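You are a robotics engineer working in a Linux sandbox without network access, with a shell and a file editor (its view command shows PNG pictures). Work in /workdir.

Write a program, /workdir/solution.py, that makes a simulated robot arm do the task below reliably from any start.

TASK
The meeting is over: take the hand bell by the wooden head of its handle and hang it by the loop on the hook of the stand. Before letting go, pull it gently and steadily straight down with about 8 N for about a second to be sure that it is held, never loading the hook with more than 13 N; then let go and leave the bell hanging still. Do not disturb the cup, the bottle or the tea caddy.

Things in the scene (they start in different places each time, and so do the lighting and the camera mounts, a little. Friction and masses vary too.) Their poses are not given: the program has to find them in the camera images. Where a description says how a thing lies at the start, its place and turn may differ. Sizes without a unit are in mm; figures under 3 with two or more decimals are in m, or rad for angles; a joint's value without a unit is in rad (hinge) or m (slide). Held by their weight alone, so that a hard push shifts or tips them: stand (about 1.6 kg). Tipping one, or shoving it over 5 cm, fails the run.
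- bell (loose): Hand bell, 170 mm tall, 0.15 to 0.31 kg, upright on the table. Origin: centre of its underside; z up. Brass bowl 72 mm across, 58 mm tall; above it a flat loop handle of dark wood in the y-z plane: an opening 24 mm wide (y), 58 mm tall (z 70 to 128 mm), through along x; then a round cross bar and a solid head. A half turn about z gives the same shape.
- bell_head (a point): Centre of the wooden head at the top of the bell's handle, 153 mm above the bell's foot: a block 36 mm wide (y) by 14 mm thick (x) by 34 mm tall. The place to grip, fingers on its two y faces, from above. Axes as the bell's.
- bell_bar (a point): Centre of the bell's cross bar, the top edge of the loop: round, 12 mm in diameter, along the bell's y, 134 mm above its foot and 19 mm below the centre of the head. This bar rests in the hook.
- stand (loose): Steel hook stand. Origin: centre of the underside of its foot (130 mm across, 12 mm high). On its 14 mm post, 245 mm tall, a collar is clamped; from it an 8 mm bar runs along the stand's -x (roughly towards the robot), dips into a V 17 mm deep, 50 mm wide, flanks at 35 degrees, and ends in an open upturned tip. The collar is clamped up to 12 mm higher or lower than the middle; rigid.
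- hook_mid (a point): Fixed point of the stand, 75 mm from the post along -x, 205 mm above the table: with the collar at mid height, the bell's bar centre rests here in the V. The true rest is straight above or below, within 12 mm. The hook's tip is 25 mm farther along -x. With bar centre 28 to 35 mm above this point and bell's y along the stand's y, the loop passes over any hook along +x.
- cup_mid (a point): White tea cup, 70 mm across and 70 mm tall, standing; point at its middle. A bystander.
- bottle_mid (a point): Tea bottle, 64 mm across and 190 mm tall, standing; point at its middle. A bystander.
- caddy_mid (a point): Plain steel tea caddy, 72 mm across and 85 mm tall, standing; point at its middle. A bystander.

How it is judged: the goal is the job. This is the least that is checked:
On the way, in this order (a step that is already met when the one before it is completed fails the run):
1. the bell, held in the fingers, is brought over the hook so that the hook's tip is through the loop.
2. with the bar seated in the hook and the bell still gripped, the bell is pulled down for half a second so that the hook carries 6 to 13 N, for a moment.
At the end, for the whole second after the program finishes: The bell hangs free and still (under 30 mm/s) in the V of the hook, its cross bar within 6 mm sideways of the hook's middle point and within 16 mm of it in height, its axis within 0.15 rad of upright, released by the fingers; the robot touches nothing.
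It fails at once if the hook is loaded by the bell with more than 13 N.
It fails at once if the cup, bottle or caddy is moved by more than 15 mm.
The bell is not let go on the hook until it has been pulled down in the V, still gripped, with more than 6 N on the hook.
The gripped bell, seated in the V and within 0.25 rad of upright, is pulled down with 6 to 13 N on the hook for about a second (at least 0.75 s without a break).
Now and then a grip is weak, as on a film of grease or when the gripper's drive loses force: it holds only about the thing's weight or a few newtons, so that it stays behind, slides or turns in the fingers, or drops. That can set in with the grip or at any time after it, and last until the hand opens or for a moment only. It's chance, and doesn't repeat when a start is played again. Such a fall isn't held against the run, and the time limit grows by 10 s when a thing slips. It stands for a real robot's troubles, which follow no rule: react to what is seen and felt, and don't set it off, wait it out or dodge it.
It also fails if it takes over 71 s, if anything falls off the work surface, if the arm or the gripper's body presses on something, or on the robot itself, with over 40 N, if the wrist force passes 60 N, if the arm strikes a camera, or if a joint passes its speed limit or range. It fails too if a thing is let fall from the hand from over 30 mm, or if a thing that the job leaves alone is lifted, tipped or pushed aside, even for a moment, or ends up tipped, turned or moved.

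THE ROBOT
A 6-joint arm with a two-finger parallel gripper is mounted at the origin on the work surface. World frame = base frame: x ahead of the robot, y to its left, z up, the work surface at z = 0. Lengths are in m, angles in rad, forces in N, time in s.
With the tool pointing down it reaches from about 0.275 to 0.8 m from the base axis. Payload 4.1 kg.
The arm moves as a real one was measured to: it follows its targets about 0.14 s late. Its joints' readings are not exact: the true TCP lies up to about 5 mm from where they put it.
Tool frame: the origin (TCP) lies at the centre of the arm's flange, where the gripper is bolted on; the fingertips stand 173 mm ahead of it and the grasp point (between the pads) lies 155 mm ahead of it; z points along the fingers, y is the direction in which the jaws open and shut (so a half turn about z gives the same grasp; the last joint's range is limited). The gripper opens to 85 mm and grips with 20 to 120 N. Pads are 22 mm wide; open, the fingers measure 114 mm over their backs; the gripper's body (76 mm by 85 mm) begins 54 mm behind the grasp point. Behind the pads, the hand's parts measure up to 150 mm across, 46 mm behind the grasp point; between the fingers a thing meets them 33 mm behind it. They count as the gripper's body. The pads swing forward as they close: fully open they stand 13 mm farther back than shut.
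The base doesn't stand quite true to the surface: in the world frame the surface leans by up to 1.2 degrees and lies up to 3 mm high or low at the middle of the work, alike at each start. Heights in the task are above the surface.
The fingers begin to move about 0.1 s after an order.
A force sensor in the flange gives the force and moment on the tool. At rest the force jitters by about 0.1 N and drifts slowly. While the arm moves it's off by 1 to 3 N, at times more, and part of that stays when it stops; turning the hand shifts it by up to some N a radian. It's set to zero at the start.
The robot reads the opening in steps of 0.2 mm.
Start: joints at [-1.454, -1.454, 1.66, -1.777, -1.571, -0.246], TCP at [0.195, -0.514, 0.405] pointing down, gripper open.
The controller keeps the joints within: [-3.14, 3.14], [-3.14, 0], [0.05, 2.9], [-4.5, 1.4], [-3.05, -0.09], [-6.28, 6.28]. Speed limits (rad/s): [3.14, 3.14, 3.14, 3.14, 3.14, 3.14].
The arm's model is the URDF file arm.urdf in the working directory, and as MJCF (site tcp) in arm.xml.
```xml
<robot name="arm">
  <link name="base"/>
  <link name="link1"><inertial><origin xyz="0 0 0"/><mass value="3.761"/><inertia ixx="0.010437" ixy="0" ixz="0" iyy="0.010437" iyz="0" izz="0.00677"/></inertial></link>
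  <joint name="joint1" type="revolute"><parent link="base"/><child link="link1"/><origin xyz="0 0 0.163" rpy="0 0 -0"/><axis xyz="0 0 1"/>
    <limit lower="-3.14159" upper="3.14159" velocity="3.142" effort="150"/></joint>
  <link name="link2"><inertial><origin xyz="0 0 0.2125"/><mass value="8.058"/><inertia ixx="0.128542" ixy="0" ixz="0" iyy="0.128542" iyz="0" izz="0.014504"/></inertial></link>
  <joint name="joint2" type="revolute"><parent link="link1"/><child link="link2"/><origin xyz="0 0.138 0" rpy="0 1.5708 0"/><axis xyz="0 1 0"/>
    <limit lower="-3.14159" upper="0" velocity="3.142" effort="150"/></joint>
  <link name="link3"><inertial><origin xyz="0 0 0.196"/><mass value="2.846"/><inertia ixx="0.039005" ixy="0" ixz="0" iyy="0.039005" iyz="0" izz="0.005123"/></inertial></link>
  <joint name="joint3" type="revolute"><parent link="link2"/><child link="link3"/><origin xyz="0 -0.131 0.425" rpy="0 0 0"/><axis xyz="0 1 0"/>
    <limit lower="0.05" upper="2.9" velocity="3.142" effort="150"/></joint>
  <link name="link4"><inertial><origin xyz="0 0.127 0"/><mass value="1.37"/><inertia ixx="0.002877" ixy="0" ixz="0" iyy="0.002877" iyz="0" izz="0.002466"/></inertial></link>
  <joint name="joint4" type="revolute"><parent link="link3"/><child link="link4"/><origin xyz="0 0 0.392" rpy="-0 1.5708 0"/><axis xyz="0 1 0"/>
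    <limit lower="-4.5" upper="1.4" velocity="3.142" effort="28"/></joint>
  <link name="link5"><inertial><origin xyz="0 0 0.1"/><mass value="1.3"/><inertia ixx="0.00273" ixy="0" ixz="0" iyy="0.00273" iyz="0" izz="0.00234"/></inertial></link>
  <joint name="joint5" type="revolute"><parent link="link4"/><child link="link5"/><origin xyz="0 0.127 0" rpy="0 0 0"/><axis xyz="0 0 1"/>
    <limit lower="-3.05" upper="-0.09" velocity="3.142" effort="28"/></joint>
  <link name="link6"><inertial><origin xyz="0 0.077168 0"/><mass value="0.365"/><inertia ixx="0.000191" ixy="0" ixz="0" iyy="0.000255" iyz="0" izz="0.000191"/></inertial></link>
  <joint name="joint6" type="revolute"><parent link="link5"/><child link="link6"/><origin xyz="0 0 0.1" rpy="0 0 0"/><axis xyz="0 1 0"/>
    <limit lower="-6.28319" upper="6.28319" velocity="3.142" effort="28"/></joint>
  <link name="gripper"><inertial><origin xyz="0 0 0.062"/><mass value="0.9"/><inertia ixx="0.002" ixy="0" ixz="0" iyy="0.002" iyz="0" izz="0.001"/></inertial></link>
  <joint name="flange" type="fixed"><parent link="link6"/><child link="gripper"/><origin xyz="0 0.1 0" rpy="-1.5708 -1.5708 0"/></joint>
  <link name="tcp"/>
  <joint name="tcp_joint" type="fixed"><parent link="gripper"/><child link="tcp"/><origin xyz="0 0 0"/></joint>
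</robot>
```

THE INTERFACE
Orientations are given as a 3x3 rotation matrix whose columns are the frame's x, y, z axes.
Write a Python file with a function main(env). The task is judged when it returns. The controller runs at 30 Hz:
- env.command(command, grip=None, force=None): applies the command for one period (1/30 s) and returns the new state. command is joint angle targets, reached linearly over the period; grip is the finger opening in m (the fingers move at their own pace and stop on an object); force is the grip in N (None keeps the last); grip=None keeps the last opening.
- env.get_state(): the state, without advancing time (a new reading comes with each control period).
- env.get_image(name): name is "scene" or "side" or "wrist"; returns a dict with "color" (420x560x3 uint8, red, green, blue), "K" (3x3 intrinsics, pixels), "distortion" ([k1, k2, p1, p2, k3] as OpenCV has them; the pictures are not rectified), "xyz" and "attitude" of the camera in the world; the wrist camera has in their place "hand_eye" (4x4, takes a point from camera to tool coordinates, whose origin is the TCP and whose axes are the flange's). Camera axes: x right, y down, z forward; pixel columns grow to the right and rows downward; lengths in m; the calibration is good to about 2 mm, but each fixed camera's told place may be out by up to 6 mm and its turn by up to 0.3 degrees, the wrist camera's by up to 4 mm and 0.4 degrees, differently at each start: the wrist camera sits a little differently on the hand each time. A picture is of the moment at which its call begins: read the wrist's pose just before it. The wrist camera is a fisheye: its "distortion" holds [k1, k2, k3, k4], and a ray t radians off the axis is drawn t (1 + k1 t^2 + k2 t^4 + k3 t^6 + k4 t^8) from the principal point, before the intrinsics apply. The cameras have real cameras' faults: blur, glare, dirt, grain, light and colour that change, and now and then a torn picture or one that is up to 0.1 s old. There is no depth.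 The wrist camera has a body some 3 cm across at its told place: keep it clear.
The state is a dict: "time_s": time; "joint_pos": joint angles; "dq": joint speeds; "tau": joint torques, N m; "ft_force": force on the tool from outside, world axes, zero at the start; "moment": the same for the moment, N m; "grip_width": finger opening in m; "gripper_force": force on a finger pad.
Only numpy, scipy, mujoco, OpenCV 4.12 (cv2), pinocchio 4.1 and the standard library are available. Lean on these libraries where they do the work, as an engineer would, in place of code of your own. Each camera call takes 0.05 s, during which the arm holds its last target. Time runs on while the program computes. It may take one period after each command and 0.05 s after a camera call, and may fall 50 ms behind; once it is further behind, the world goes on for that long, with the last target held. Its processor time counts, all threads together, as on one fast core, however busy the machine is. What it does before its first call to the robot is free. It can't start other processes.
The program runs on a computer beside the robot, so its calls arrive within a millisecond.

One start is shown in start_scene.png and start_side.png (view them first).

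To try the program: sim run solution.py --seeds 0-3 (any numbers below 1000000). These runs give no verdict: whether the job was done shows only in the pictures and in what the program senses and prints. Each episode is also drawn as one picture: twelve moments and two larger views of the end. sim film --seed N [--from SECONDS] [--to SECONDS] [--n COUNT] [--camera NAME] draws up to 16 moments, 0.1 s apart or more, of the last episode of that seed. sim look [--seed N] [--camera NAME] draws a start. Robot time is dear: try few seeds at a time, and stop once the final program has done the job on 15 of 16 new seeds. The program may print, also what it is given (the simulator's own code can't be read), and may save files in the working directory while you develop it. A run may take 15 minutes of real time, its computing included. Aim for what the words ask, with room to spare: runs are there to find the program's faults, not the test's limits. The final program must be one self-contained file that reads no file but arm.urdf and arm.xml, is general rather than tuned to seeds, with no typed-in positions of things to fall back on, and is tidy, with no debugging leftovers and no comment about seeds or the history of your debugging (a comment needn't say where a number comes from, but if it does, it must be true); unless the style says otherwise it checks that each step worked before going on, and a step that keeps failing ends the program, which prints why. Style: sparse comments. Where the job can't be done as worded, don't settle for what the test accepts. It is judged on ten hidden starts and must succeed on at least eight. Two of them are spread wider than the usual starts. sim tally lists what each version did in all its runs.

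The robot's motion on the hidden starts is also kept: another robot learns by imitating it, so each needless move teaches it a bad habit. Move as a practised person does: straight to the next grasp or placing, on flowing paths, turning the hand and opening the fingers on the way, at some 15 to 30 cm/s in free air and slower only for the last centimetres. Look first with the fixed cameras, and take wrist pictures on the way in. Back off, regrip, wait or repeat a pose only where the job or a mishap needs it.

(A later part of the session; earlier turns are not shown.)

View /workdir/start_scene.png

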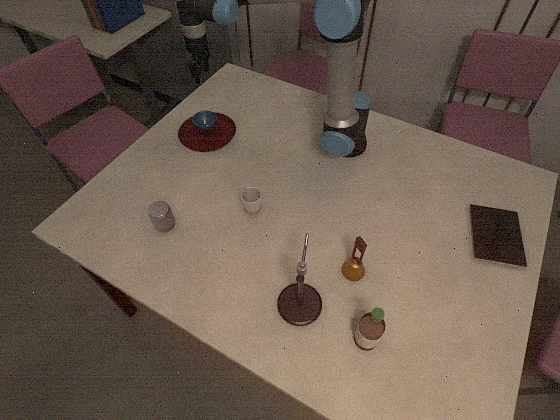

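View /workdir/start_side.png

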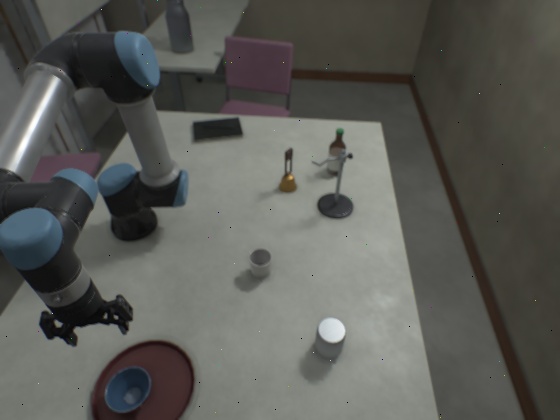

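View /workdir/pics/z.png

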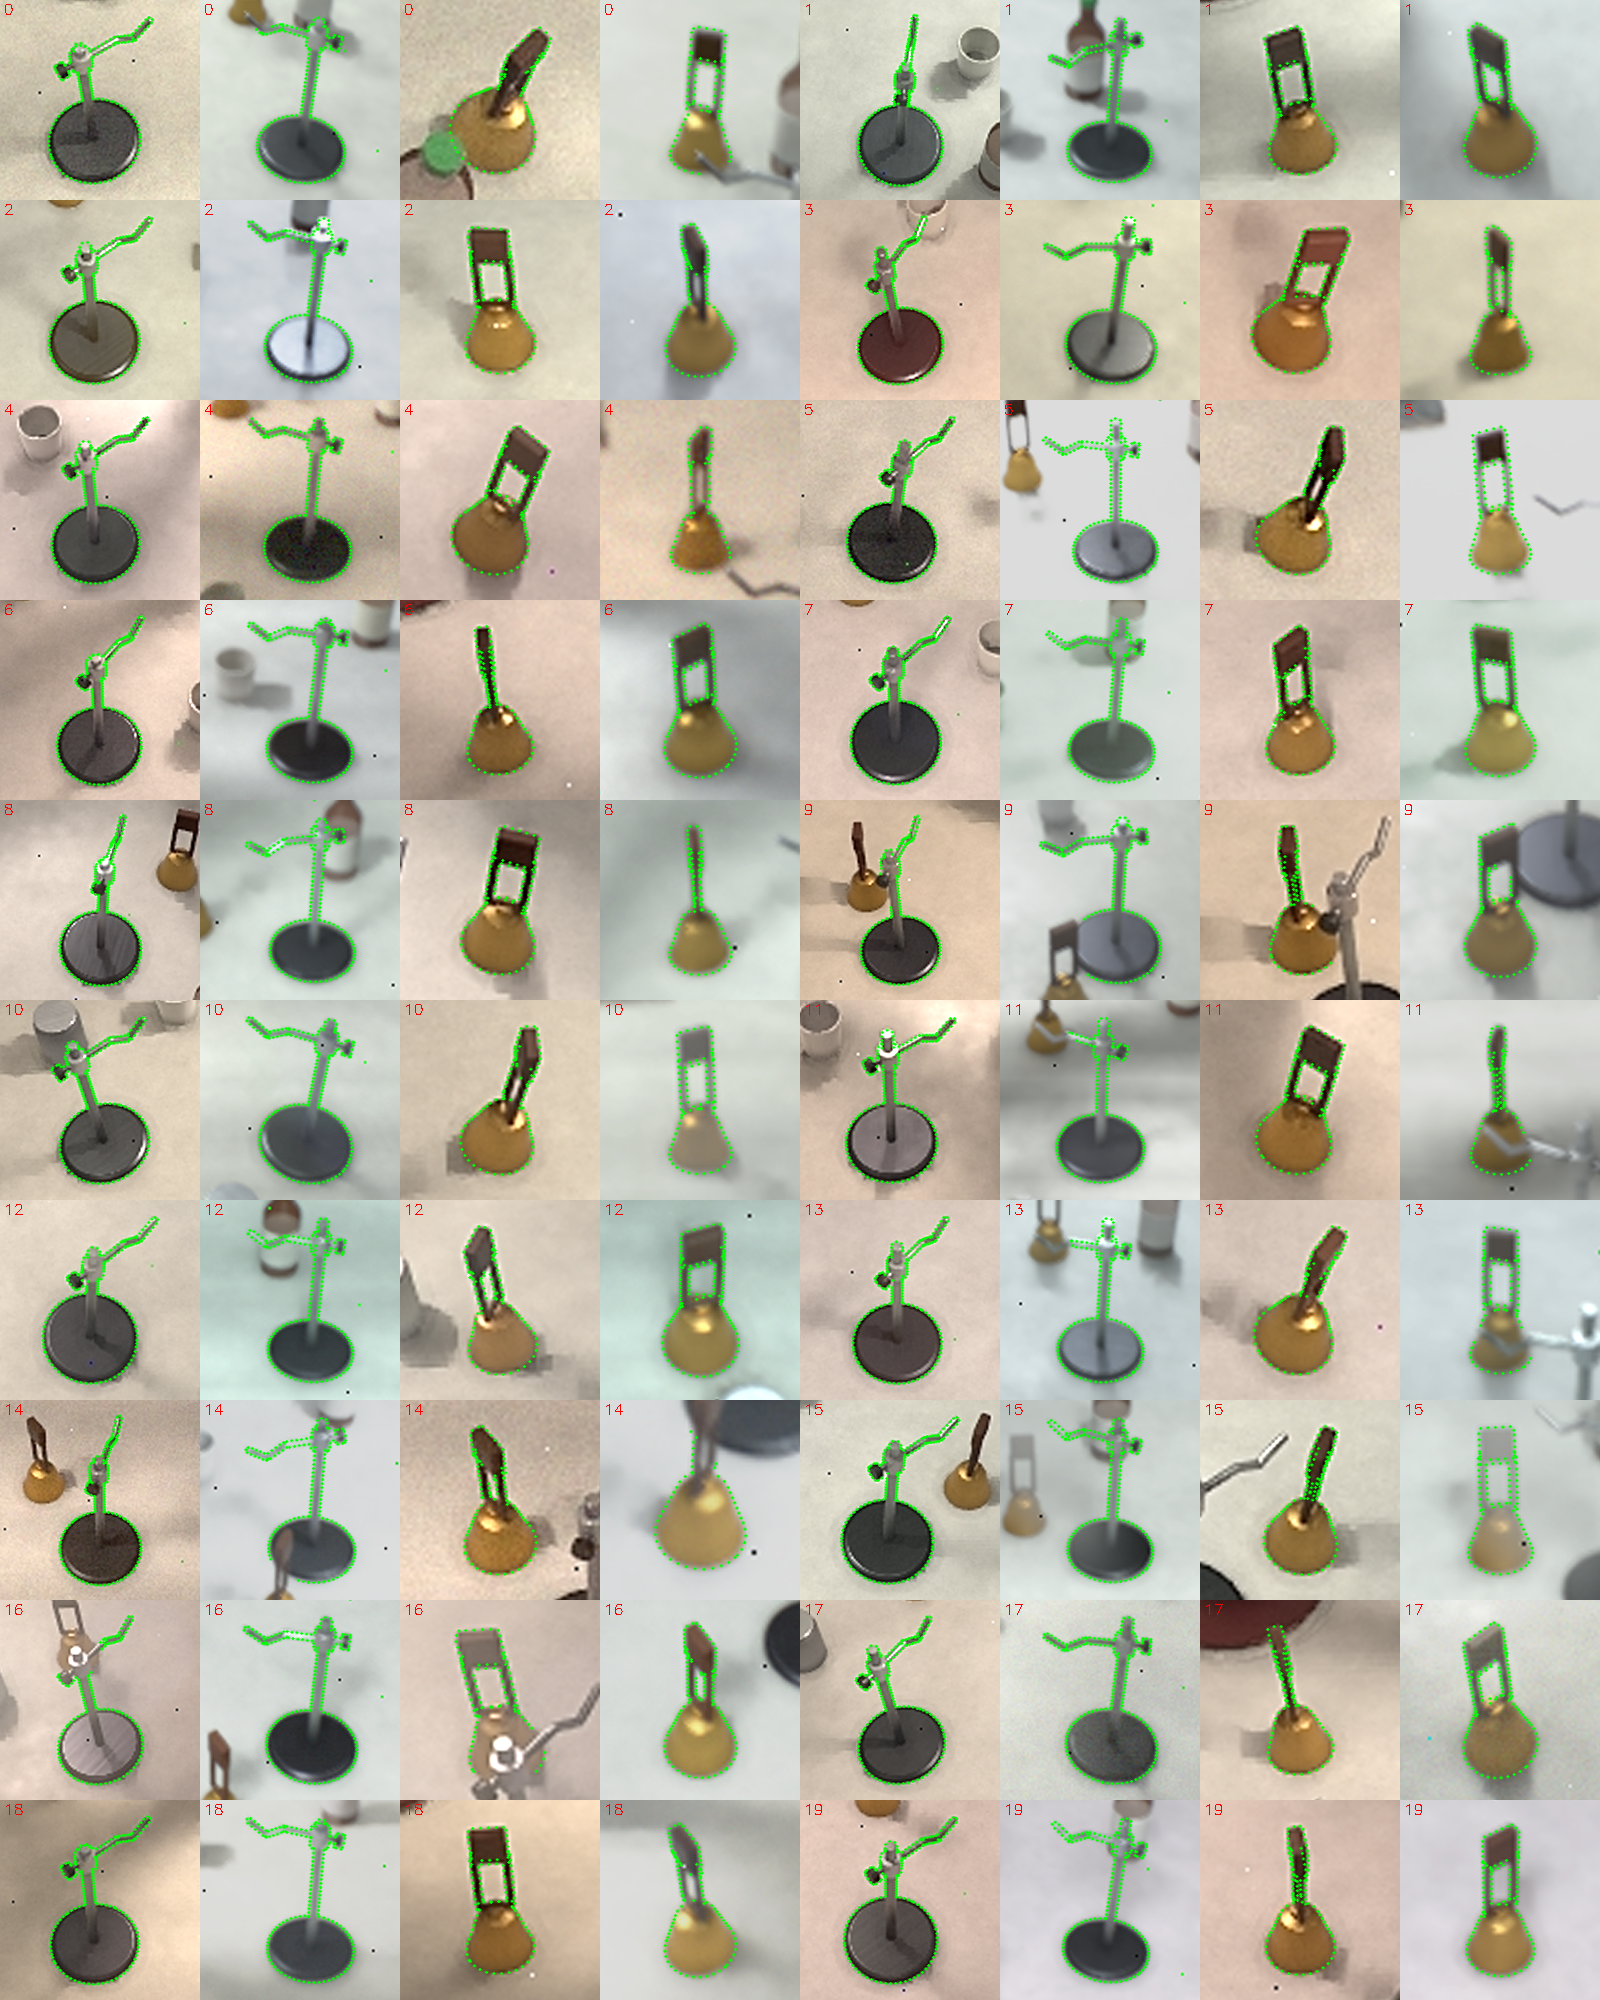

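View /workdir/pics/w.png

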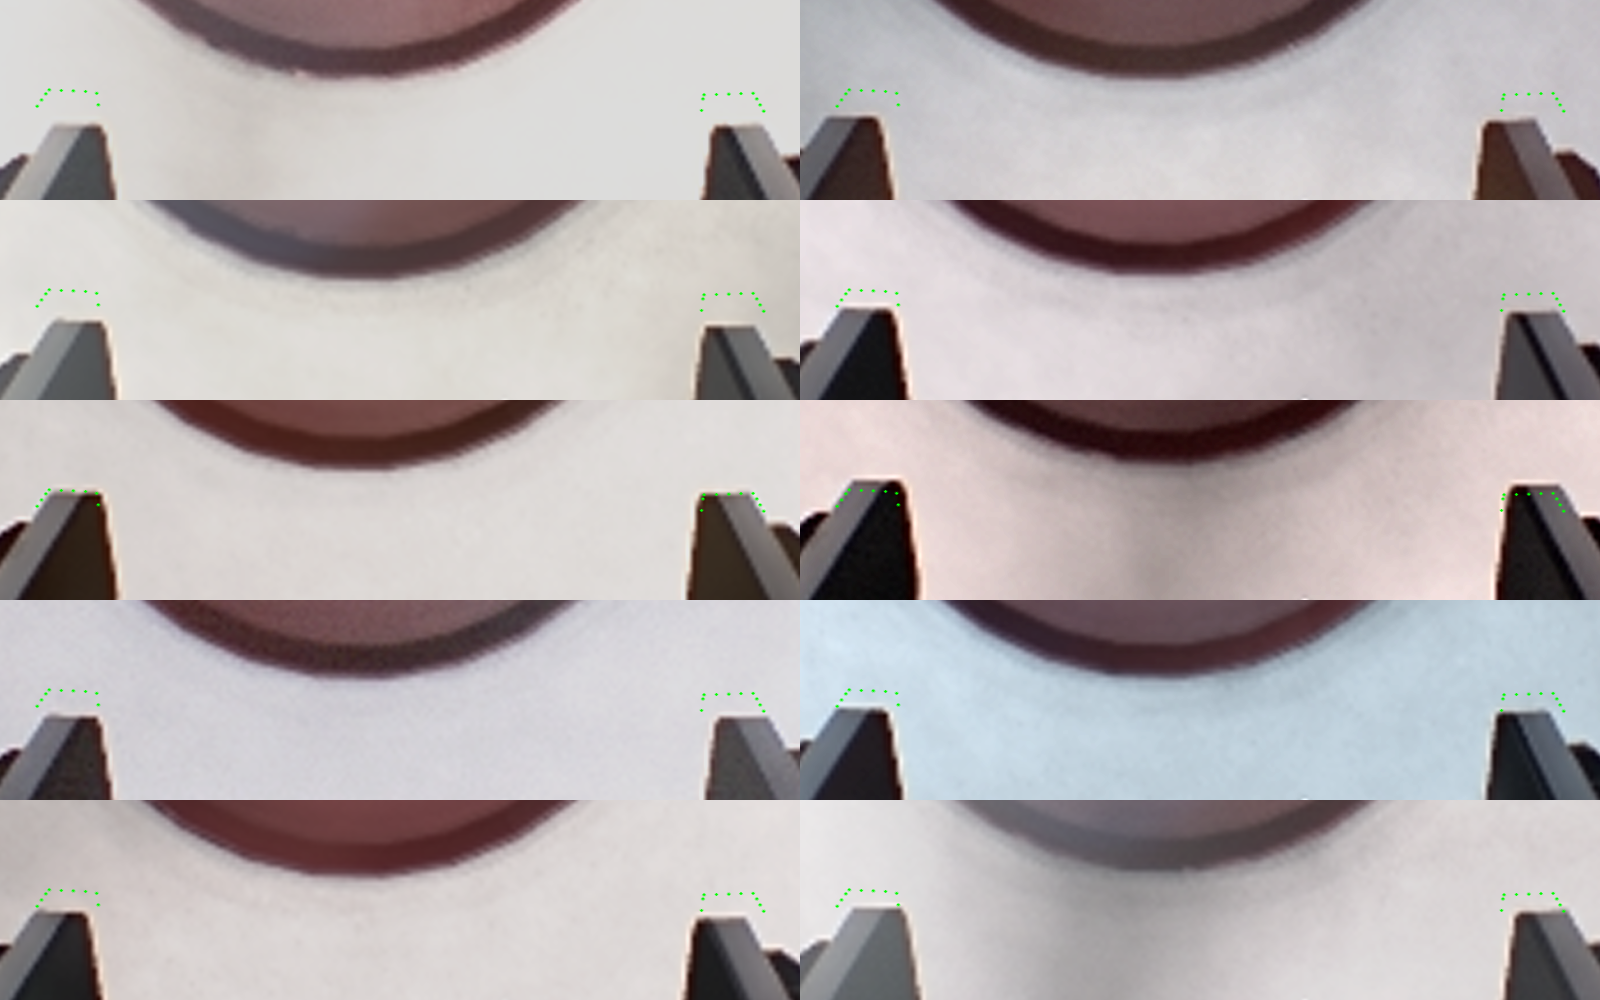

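```bash
cd /workdir; python - <<'E'
s=open('dev/p1.py').read()
s=s.replace('''    links = [box([0, s * (half + 16), tip - 58], [42, 44, 52]) for s in (-1, 1)]
    return pads + links + [box([0, 0, 86], [78, 130, 32])]''','''    links = [np.vstack([box([0, s * (half + 20), tip - 46], [30, 34, 12]), box([0, s * 38, 80], [40, 66, 12])])
             for s in (-1, 1)]
    return pads + links + [box([0, 0, 72], [76, 130, 16])]''')
s=s.replace('from scipy.ndimage','from scipy.interpolate import BSpline\nfrom scipy.ndimage').replace('from scipy.spatial.transform','from scipy.spatial.distance import cdist\nfrom scipy.spatial.transform')
s=s[:s.index('def survey')]+'''def survey(scene, views):
    """Rough places of the things on the table, from their colours and rims in the fixed pictures."""
    dx, dy = np.mgrid[-16:17, -16:17] * CELL
    radius = np.hypot(dx, dy) + 1e-9
    dx, dy = dx / radius, dy / radius
    maps = dict.fromkeys(["stand", "bottle", "bell", "caddy", "cup"], 1)
    for view in views:
        image = cv2.medianBlur(view.shot["color"], 3)
        table = cv2.resize(cv2.medianBlur(image[::4, ::4], 21), image.shape[1::-1])
        r, g, b = cv2.split(np.log((np.float32(image) + 8) / (np.float32(table) + 8)))
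        grey = (r + g + b) / 3

        def level(feature, height, blur):
            pixels = view.project(GRID + height * UP, scene.poses[view.camera])
            return cv2.GaussianBlur(sample(feature, pixels), (0, 0), blur / CELL)

        def rim(size, height, dark):
            ring = np.exp(-0.5 * ((radius - size) / 0.003) ** 2)
            gx, gy = np.gradient(level(grey, height, 0.003))
            gx, gy = np.array([gx, gy]) / (np.hypot(gx, gy) + (0.05 if dark else 0.02))
            terms = [(gx, dx), (gy, dy)] if dark else [(gx * gx - gy * gy, dx * dx - dy * dy), (4 * gx * gy, dx * dy)]
            return 0.05 + np.maximum(sum(cv2.filter2D(f, -1, k * ring / ring.sum()) for f, k in terms), 0)

        brass = np.clip(np.minimum(g - b, 2 * (r - g) + 0.1), 0, 0.4)
        maps["bell"] *= (0.03 + level(brass, 0.025, 0.014)) * (0.1 + level(np.clip(-grey, 0, 0.6), 0.15, 0.007))
        maps["bottle"] *= 0.02 + level(np.clip(g - np.maximum(r, b), 0, 0.3), 0.183, 0.007)
        maps["stand"] *= rim(0.065, 0.008, True)
        maps["caddy"] *= rim(0.036, 0.085, False)
        maps["cup"] *= rim(0.034, 0.070, False)
    places, free = {}, True
    for name, evidence in maps.items():
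        places[name] = GRID.reshape(-1, 3)[(evidence * free).argmax()]
        free = free & (np.linalg.norm(GRID - places[name], axis=-1) > 0.06)
    return places
'''
open('dev/p1.py','w').write(s)
s=open('dev/t3.py').read()
s=s.replace("sheet(ims,'pics/z.png',8);","").replace("pads.append(draw(p1,sc,'pads',V[2],800)[300:500])","""im=V[0].shot['color'][...,::-1].copy()
    for n,c in(('cup',(0,0,255)),('caddy',(255,0,0))): cv2.circle(im,V[0].project(pl[n]+.075*UP,sc.poses['scene']).astype(int).tolist(),16,c,1)
    pads.append(im[120:370,100:440])""").replace("pads[:10],'pics/w.png',2","pads,'pics/w.png',5")
open('dev/t3.py','w').write(s)
E
python dev/t3.py | cut -c1-50
```

View /workdir/pics/w.png

```text
0 0.53 0.87 0.89 t=0.28 [-1.1 -0.2  2.1] [674.   -
1 0.64 0.86 0.95 t=0.28 [ 2.5 -3.3  0.6] [665.6 15
2 0.66 0.87 0.95 t=0.26 [-0.5 -4.2 -0.8] [663.4  4
3 0.62 0.91 0.93 t=0.26 [-0.  -1.9  2.2] [656.6 -8
4 0.61 0.91 0.94 t=0.24 [ 0.1 -0.1 -1.6] [592.1   
5 0.54 0.84 0.88 t=0.25 [-0.9  4.1  0.4] [534.9 11
6 0.64 0.87 0.94 t=0.24 [-1.1 -2.5  3. ] [620.4  6
7 0.63 0.88 0.94 t=0.26 [ 1.1 -2.   1.4] [639.8  8
8 0.63 0.82 0.93 t=0.27 [ 1.3 -2.7  1. ] [612.9 12
9 0.64 0.90 0.90 t=0.24 [-1.5 -1.9  1.4] [554.4 -7
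10 0.64 0.92 0.91 t=0.25 [ 2.4 -3.3 -1.7] [ 706.9 
11 0.53 0.81 0.91 t=0.25 [-1.1 -0.6 -0.7] [518.   
12 0.62 0.86 0.95 t=0.25 [ 0.3 -1.1  3.1] [687.  1
13 0.57 0.88 0.93 t=0.25 [-1.9  0.   2.4] [587.7  
14 0.65 0.86 0.94 t=0.25 [-0.8 -3.4  0.7] [614.7  
15 0.60 0.87 0.92 t=0.26 [3.4 0.2 3.2] [585.9 106.
16 0.60 0.89 0.95 t=0.26 [ 0.6 -2.1  2. ] [ 658.3 
17 0.60 0.94 0.93 t=0.25 [0.6 0.1 3.3] [ 672.5 -13
18 0.68 0.86 0.94 t=0.26 [-0.5 -4.4  2.2] [640.5  
19 0.62 0.88 0.92 t=0.25 [ 1.9 -2.3  0.4] [661.1 1
```

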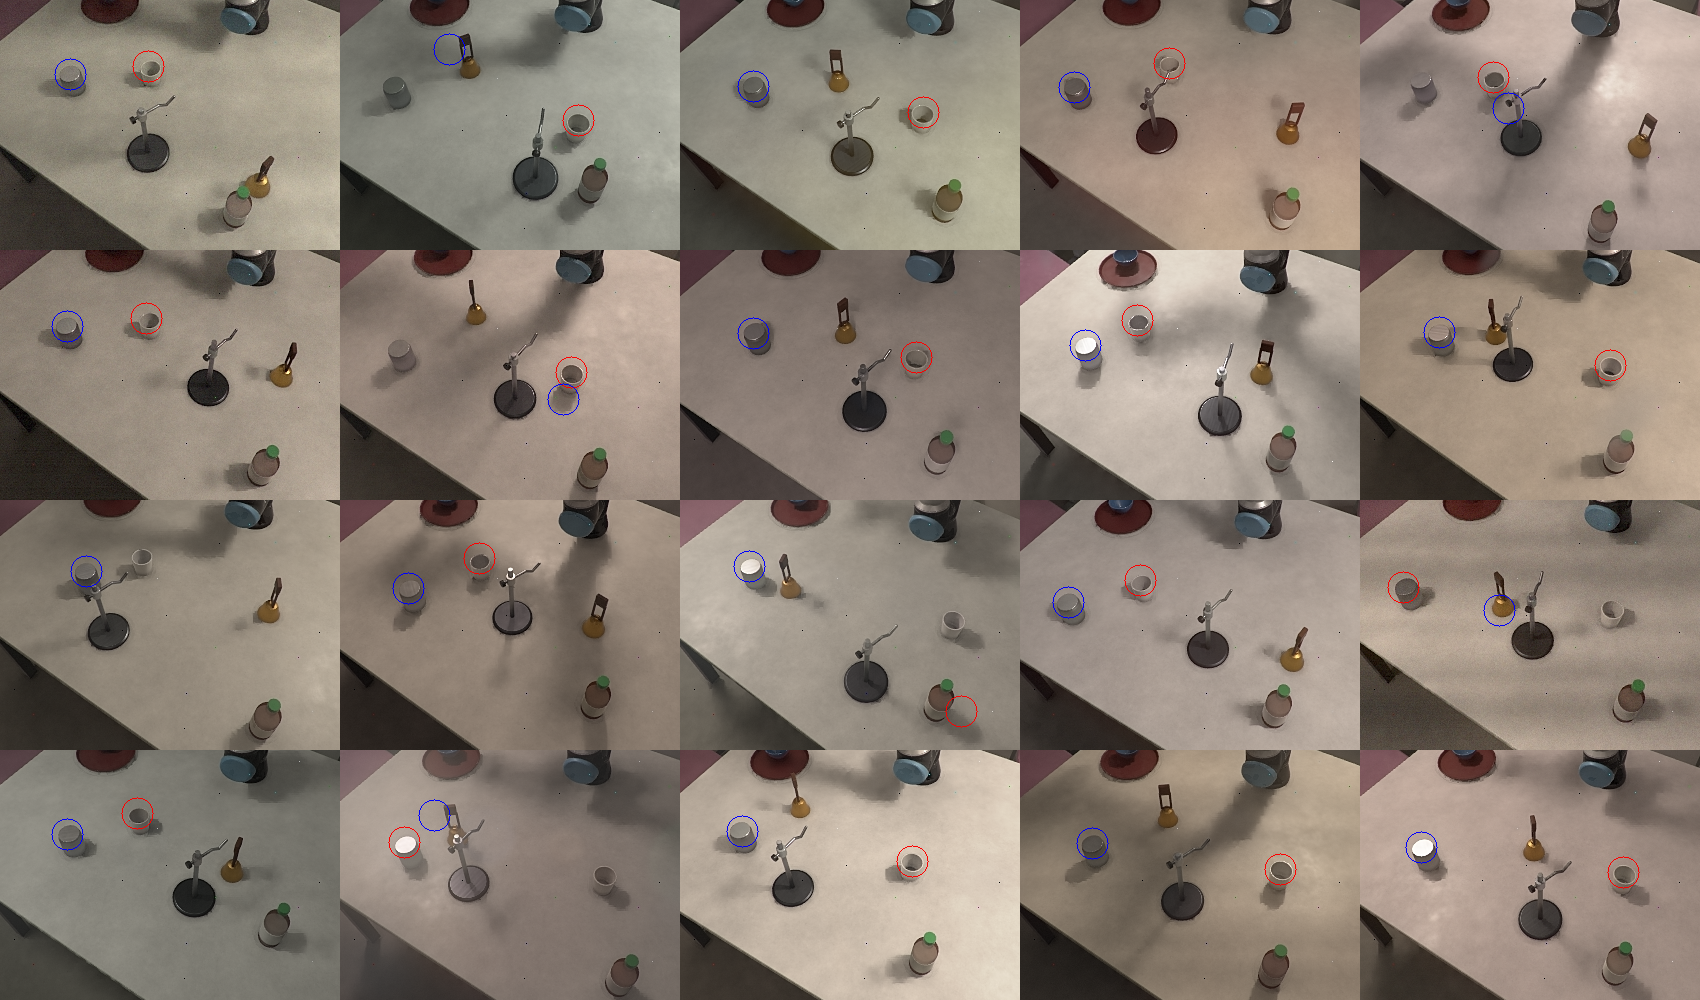

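```bash
cd /workdir; python - <<'E'
s=open('dev/p1.py').read()
s=s.replace('''        maps["caddy"] *= rim(0.036, 0.085, False)
        maps["cup"] *= rim(0.034, 0.070, False)
''','''        maps["caddy"] *= rim(0.036, 0.085, False) + rim(0.036, 0.005, True)
        maps["cup"] *= rim(0.033, 0.070, False) + rim(0.031, 0.070, True)
''').replace("(0.05 if dark else 0.02)","0.05").replace("axis=-1) > 0.06)","axis=-1) > 0.075)")
open('dev/p1.py','w').write(s)
E
echo "sheet([draw(p1,sc,'pads',V[2],800)],'pics/z.png',1)" >> dev/t3.py; python dev/t3.py >/dev/null
```

View /workdir/pics/w.png

View /workdir/pics/z.png

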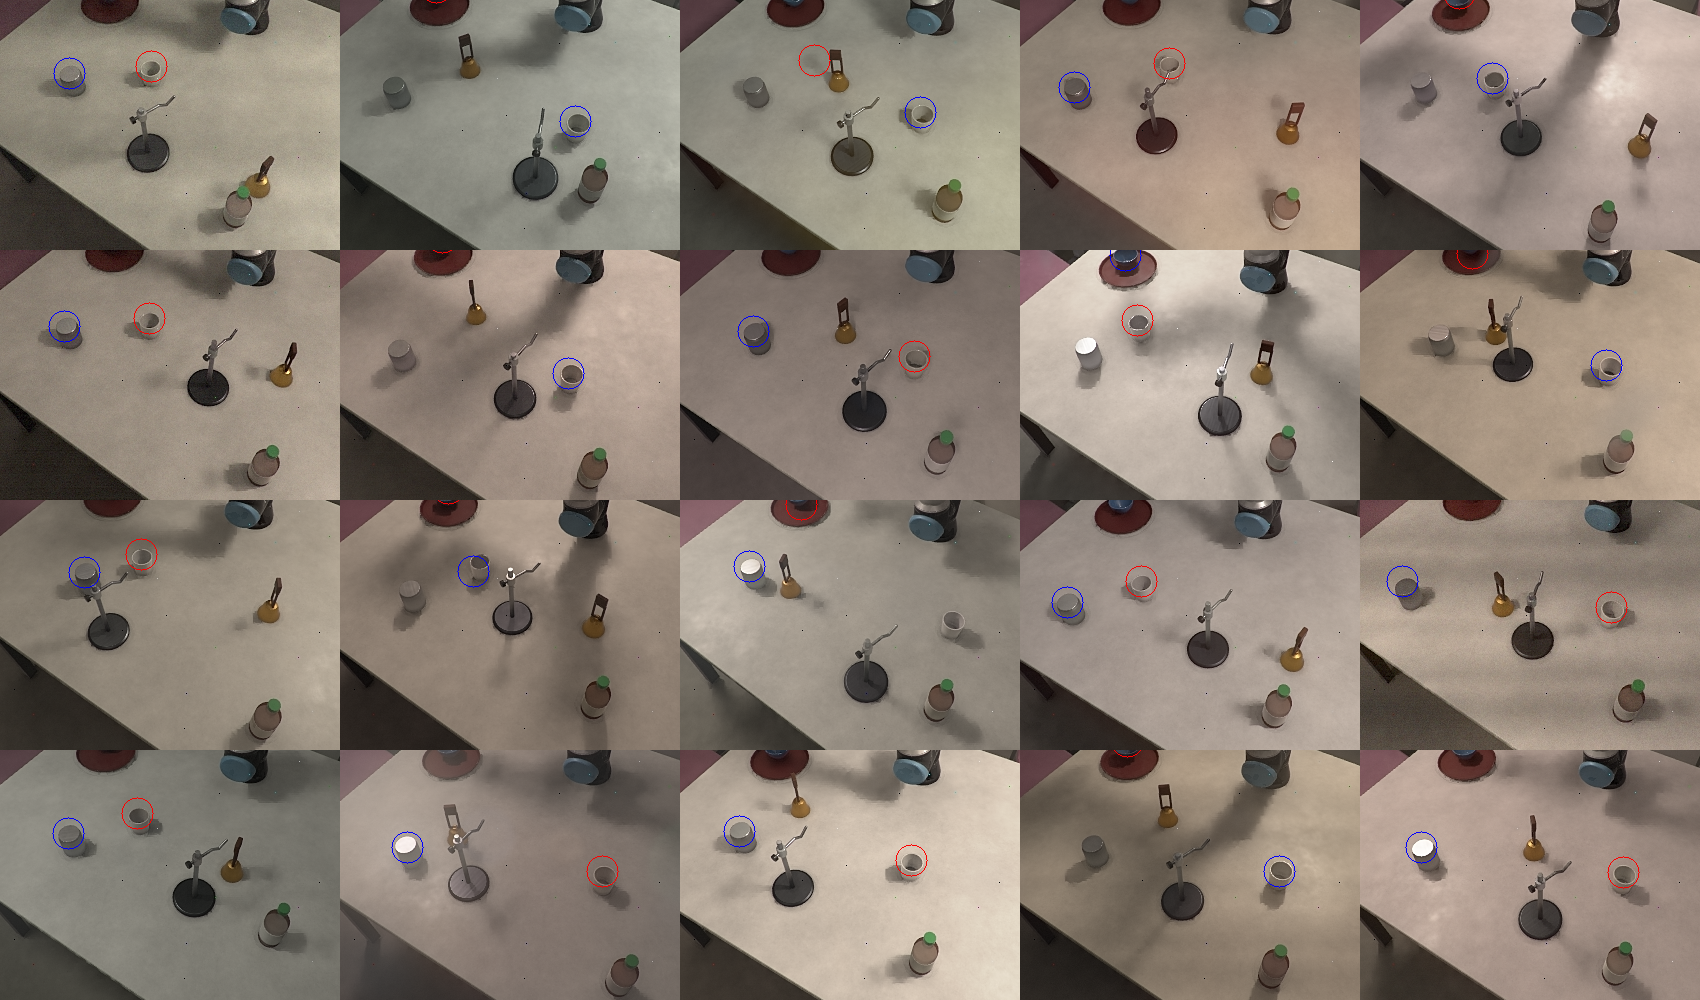

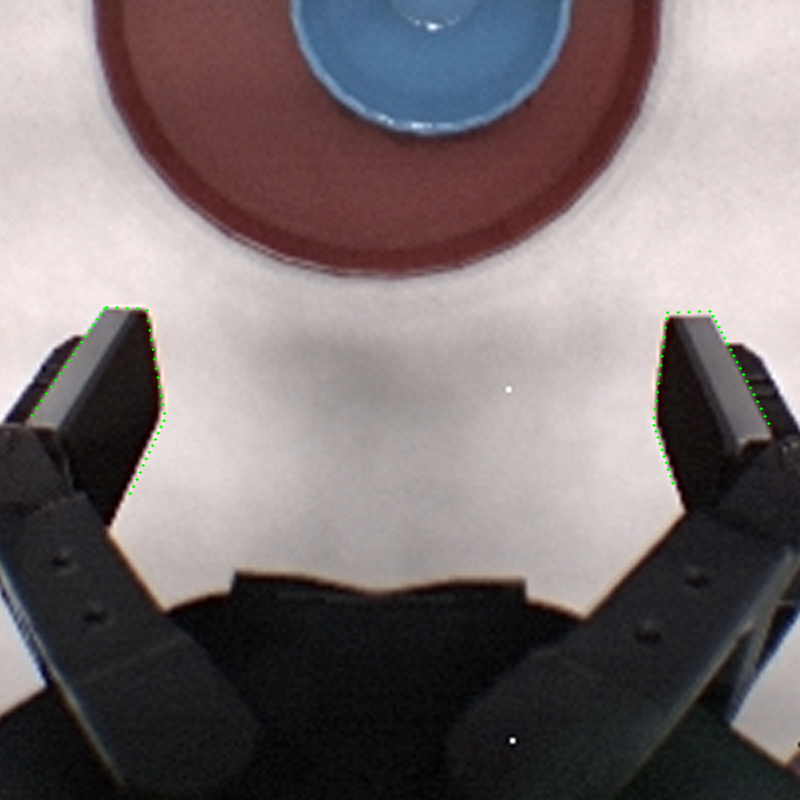

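```bash
cd /workdir; python - <<'E'
s=open('dev/p1.py').read()
s=s.replace('''    return pads + links + [box([0, 0, 72], [76, 130, 16])]''','''    backs = [box([0, s * (half + 11), tip - 30], [16, 8, 22]) for s in (-1, 1)]
    return pads + backs + links + [box([0, 0, 72], [76, 130, 16])]''')
s=s[:s.index('def survey')]+'''def survey(scene, views):
    """Maps over the table of the evidence for each thing, from the fixed pictures."""
    dx, dy = np.mgrid[-16:17, -16:17] * CELL
    radius = np.hypot(dx, dy) + 1e-9
    rim = np.exp(-0.5 * ((radius - 0.065) / 0.003) ** 2)
    rim /= rim.sum() * radius
    maps = dict.fromkeys(["bell", "bottle", "stand", "anything"], 1)
    for view in views:
        image = cv2.medianBlur(view.shot["color"], 3)
        table = cv2.resize(cv2.medianBlur(image[::4, ::4], 21), image.shape[1::-1])
        r, g, b = cv2.split(np.log((np.float32(image) + 8) / (np.float32(table) + 8)))
        grey = (r + g + b) / 3

        def level(feature, height, blur):
            pixels = view.project(GRID + height * UP, scene.poses[view.camera])
            return cv2.GaussianBlur(sample(feature, pixels), (0, 0), blur / CELL)

        brass = np.clip(np.minimum(g - b, 2 * (r - g) + 0.1), 0, 0.4)
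        maps["bell"] *= 0.03 + level(brass, 0.027, 0.014)
        maps["bottle"] *= 0.02 + level(np.clip(g - np.maximum(r, b), 0, 0.3), 0.183, 0.007)
        maps["anything"] *= level(np.clip(np.hypot(*np.gradient(grey)), 0.01, 0.06), 0.05, 0.02)
        gx, gy = np.gradient(level(grey, 0.008, 0.003))
        size = np.hypot(gx, gy) + 0.05
        ring = cv2.filter2D(gx / size, -1, rim * dx) + cv2.filter2D(gy / size, -1, rim * dy)
        maps["stand"] *= 0.05 + np.maximum(ring, 0)
    return maps


def peaks(evidence, count):
    tops = np.flatnonzero(evidence == cv2.dilate(evidence, np.ones((13, 13))))
    return GRID.reshape(-1, 3)[tops[np.argsort(-evidence.ravel()[tops])[:count]]]


def find_round(scene, views, shape, candidates, taken):
    """The place near one of the candidates where an upright round thing's outline fits best."""
    nudges = np.mgrid[-6:7, -6:7, 0:1].reshape(3, -1).T * 0.004
    slopes = [np.dstack(np.gradient(np.log(view.grey + 15))[::-1]) for view in views]
    scored = []
    for place in candidates:
        score = cdist(place + nudges, taken).min(1) > 0.065
        for view, slope in zip(views, slopes):
            pose = scene.poses[view.camera]
            points, normals, _ = outline([contour(shape + place, pose[1])], [], pose[1], 0.005)
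            pixels = view.project(points, pose)
            n = unit(view.project(points + 1e-4 * normals, pose) - pixels)
            g = sample(slope, pixels + (view.project(place + nudges, pose) - view.project(place, pose))[:, None])
            across, along = abs((g * n).sum(2)), abs(g[..., 0] * n[:, 1] - g[..., 1] * n[:, 0])
            score = score * np.maximum(((across - along) / (across + along + 0.02)).mean(1), 0.02)
        scored.append((score.max(), place + nudges[score.argmax()]))
    return max(scored, key=lambda entry: entry[0])[1]
'''
s=s.replace("FIRST_COLLAR_PART = 2\n","FIRST_COLLAR_PART = 2\nCADDY = rod([0, 0, 0], [0, 0, 85], 36, 36, 24)\nCUP = rod([0, 0, 0], [0, 0, 70], 28, 35, 24)\n")
open('dev/p1.py','w').write(s)
s=open('dev/t3.py').read()
s=s.replace("pl=survey(sc,V[:2])","""mp=survey(sc,V[:2]);pl={n:peaks(mp[n],1)[0] for n in('bell','stand','bottle')}
    for n,sh in(('caddy',CADDY),('cup',CUP)): pl[n]=find_round(sc,V[:2],sh,peaks(mp['anything'],20),list(pl.values()))""")
open('dev/t3.py','w').write(s)
E
python dev/t3.py | cut -c1-50
```

View /workdir/pics/w.png

```text
0 0.73 0.87 0.89 t=0.30 [-1.1 -4.1  1. ] [674.   -
1 0.76 0.86 0.95 t=0.30 [ 2.5 -3.3  0.6] [665.6 15
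2 0.79 0.87 0.95 t=0.29 [-0.5 -4.3 -0.8] [663.4  4
3 0.73 0.91 0.93 t=0.29 [-0.1 -1.9  2.2] [656.6 -8
4 0.69 0.91 0.94 t=0.29 [ 0.1 -0.1 -1.7] [592.1   
5 0.65 0.84 0.88 t=0.30 [-0.8  1.4 -0.1] [535.  11
6 0.76 0.87 0.94 t=0.33 [-1.1 -2.5  3. ] [620.4  6
7 0.74 0.88 0.94 t=0.30 [ 1.  -2.1  1.3] [639.8  8
8 0.76 0.82 0.93 t=0.31 [ 1.3 -2.7  1. ] [612.9 12
9 0.75 0.90 0.91 t=0.30 [-1.5 -1.9  1.4] [554.4 -7
10 0.74 0.92 0.91 t=0.31 [ 2.4 -3.3 -1.7] [ 706.9 
11 0.75 0.81 0.91 t=0.30 [-1.1 -4.3 -1.4] [518.9  
12 0.73 0.86 0.95 t=0.31 [ 0.3 -1.1  3.1] [687.  1
13 0.74 0.88 0.93 t=0.32 [-1.8 -2.1  2. ] [587.7  
14 0.78 0.86 0.94 t=0.30 [-0.8 -3.4  0.7] [614.7  
15 0.72 0.87 0.92 t=0.35 [ 3.4 -1.7  2.8] [586.3 1
16 0.79 0.89 0.95 t=0.36 [ 0.6 -4.   1.7] [ 658.3 
17 0.70 0.94 0.93 t=0.29 [0.6 0.1 3.3] [ 672.8 -13
18 0.82 0.86 0.95 t=0.30 [-0.5 -4.4  2.2] [640.5  
19 0.73 0.88 0.92 t=0.31 [ 1.9 -2.2  0.4] [661.3 1
```

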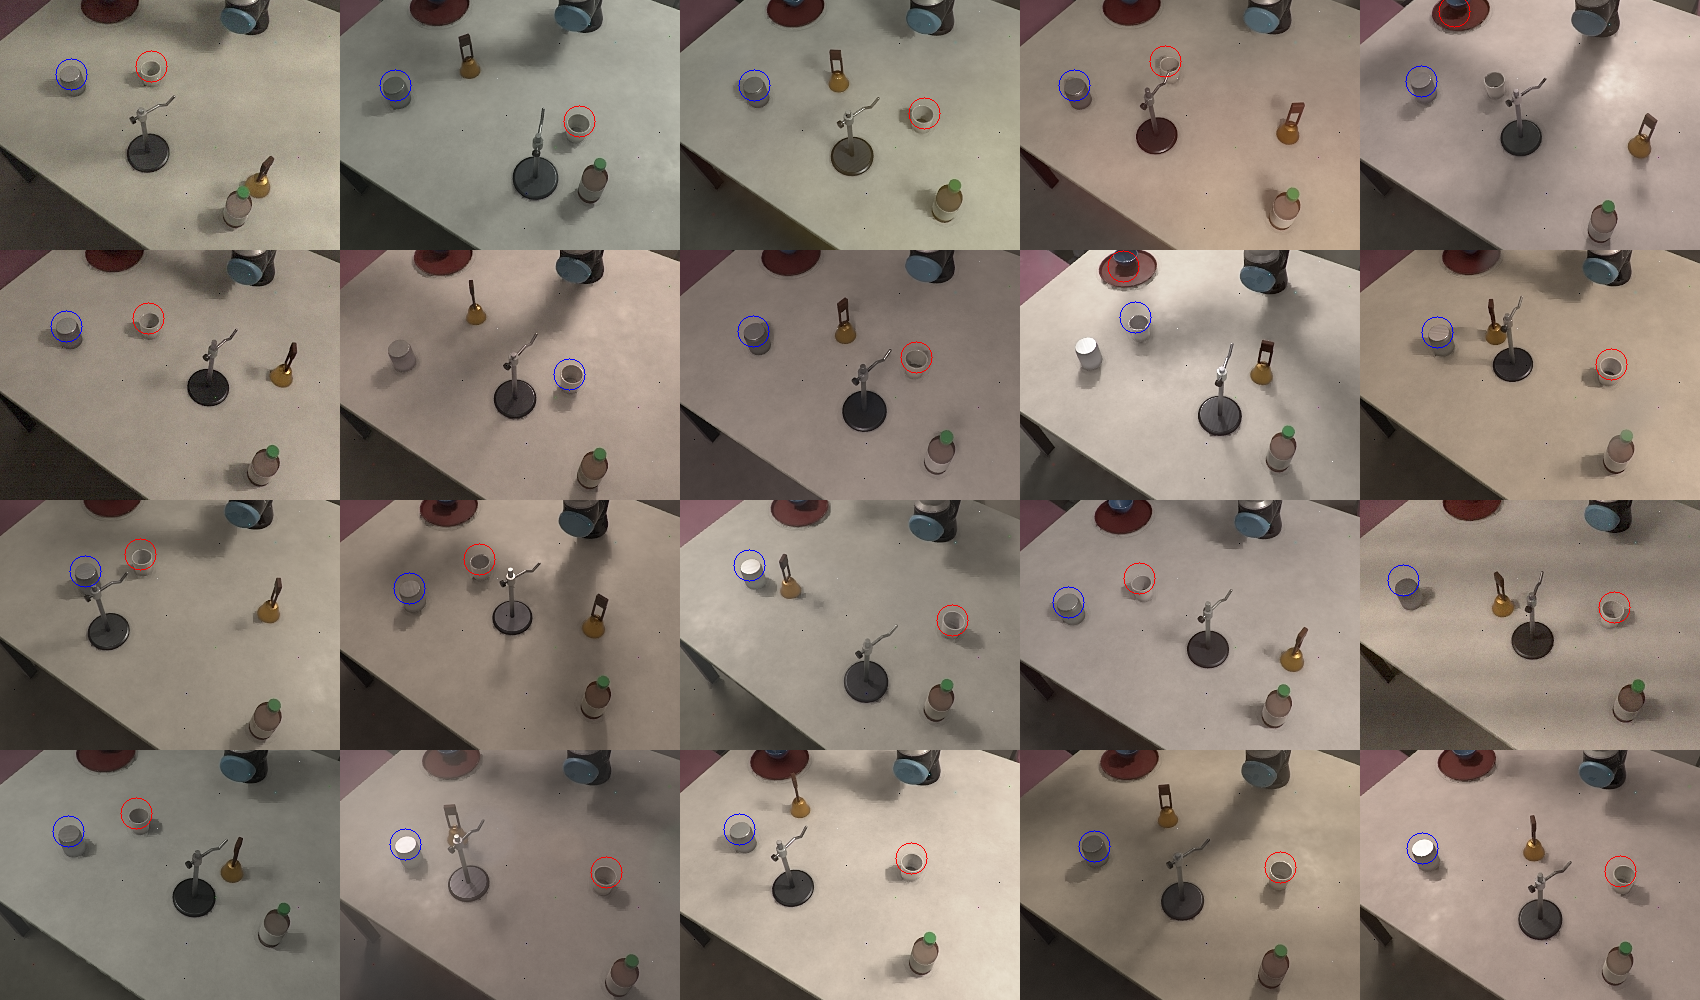

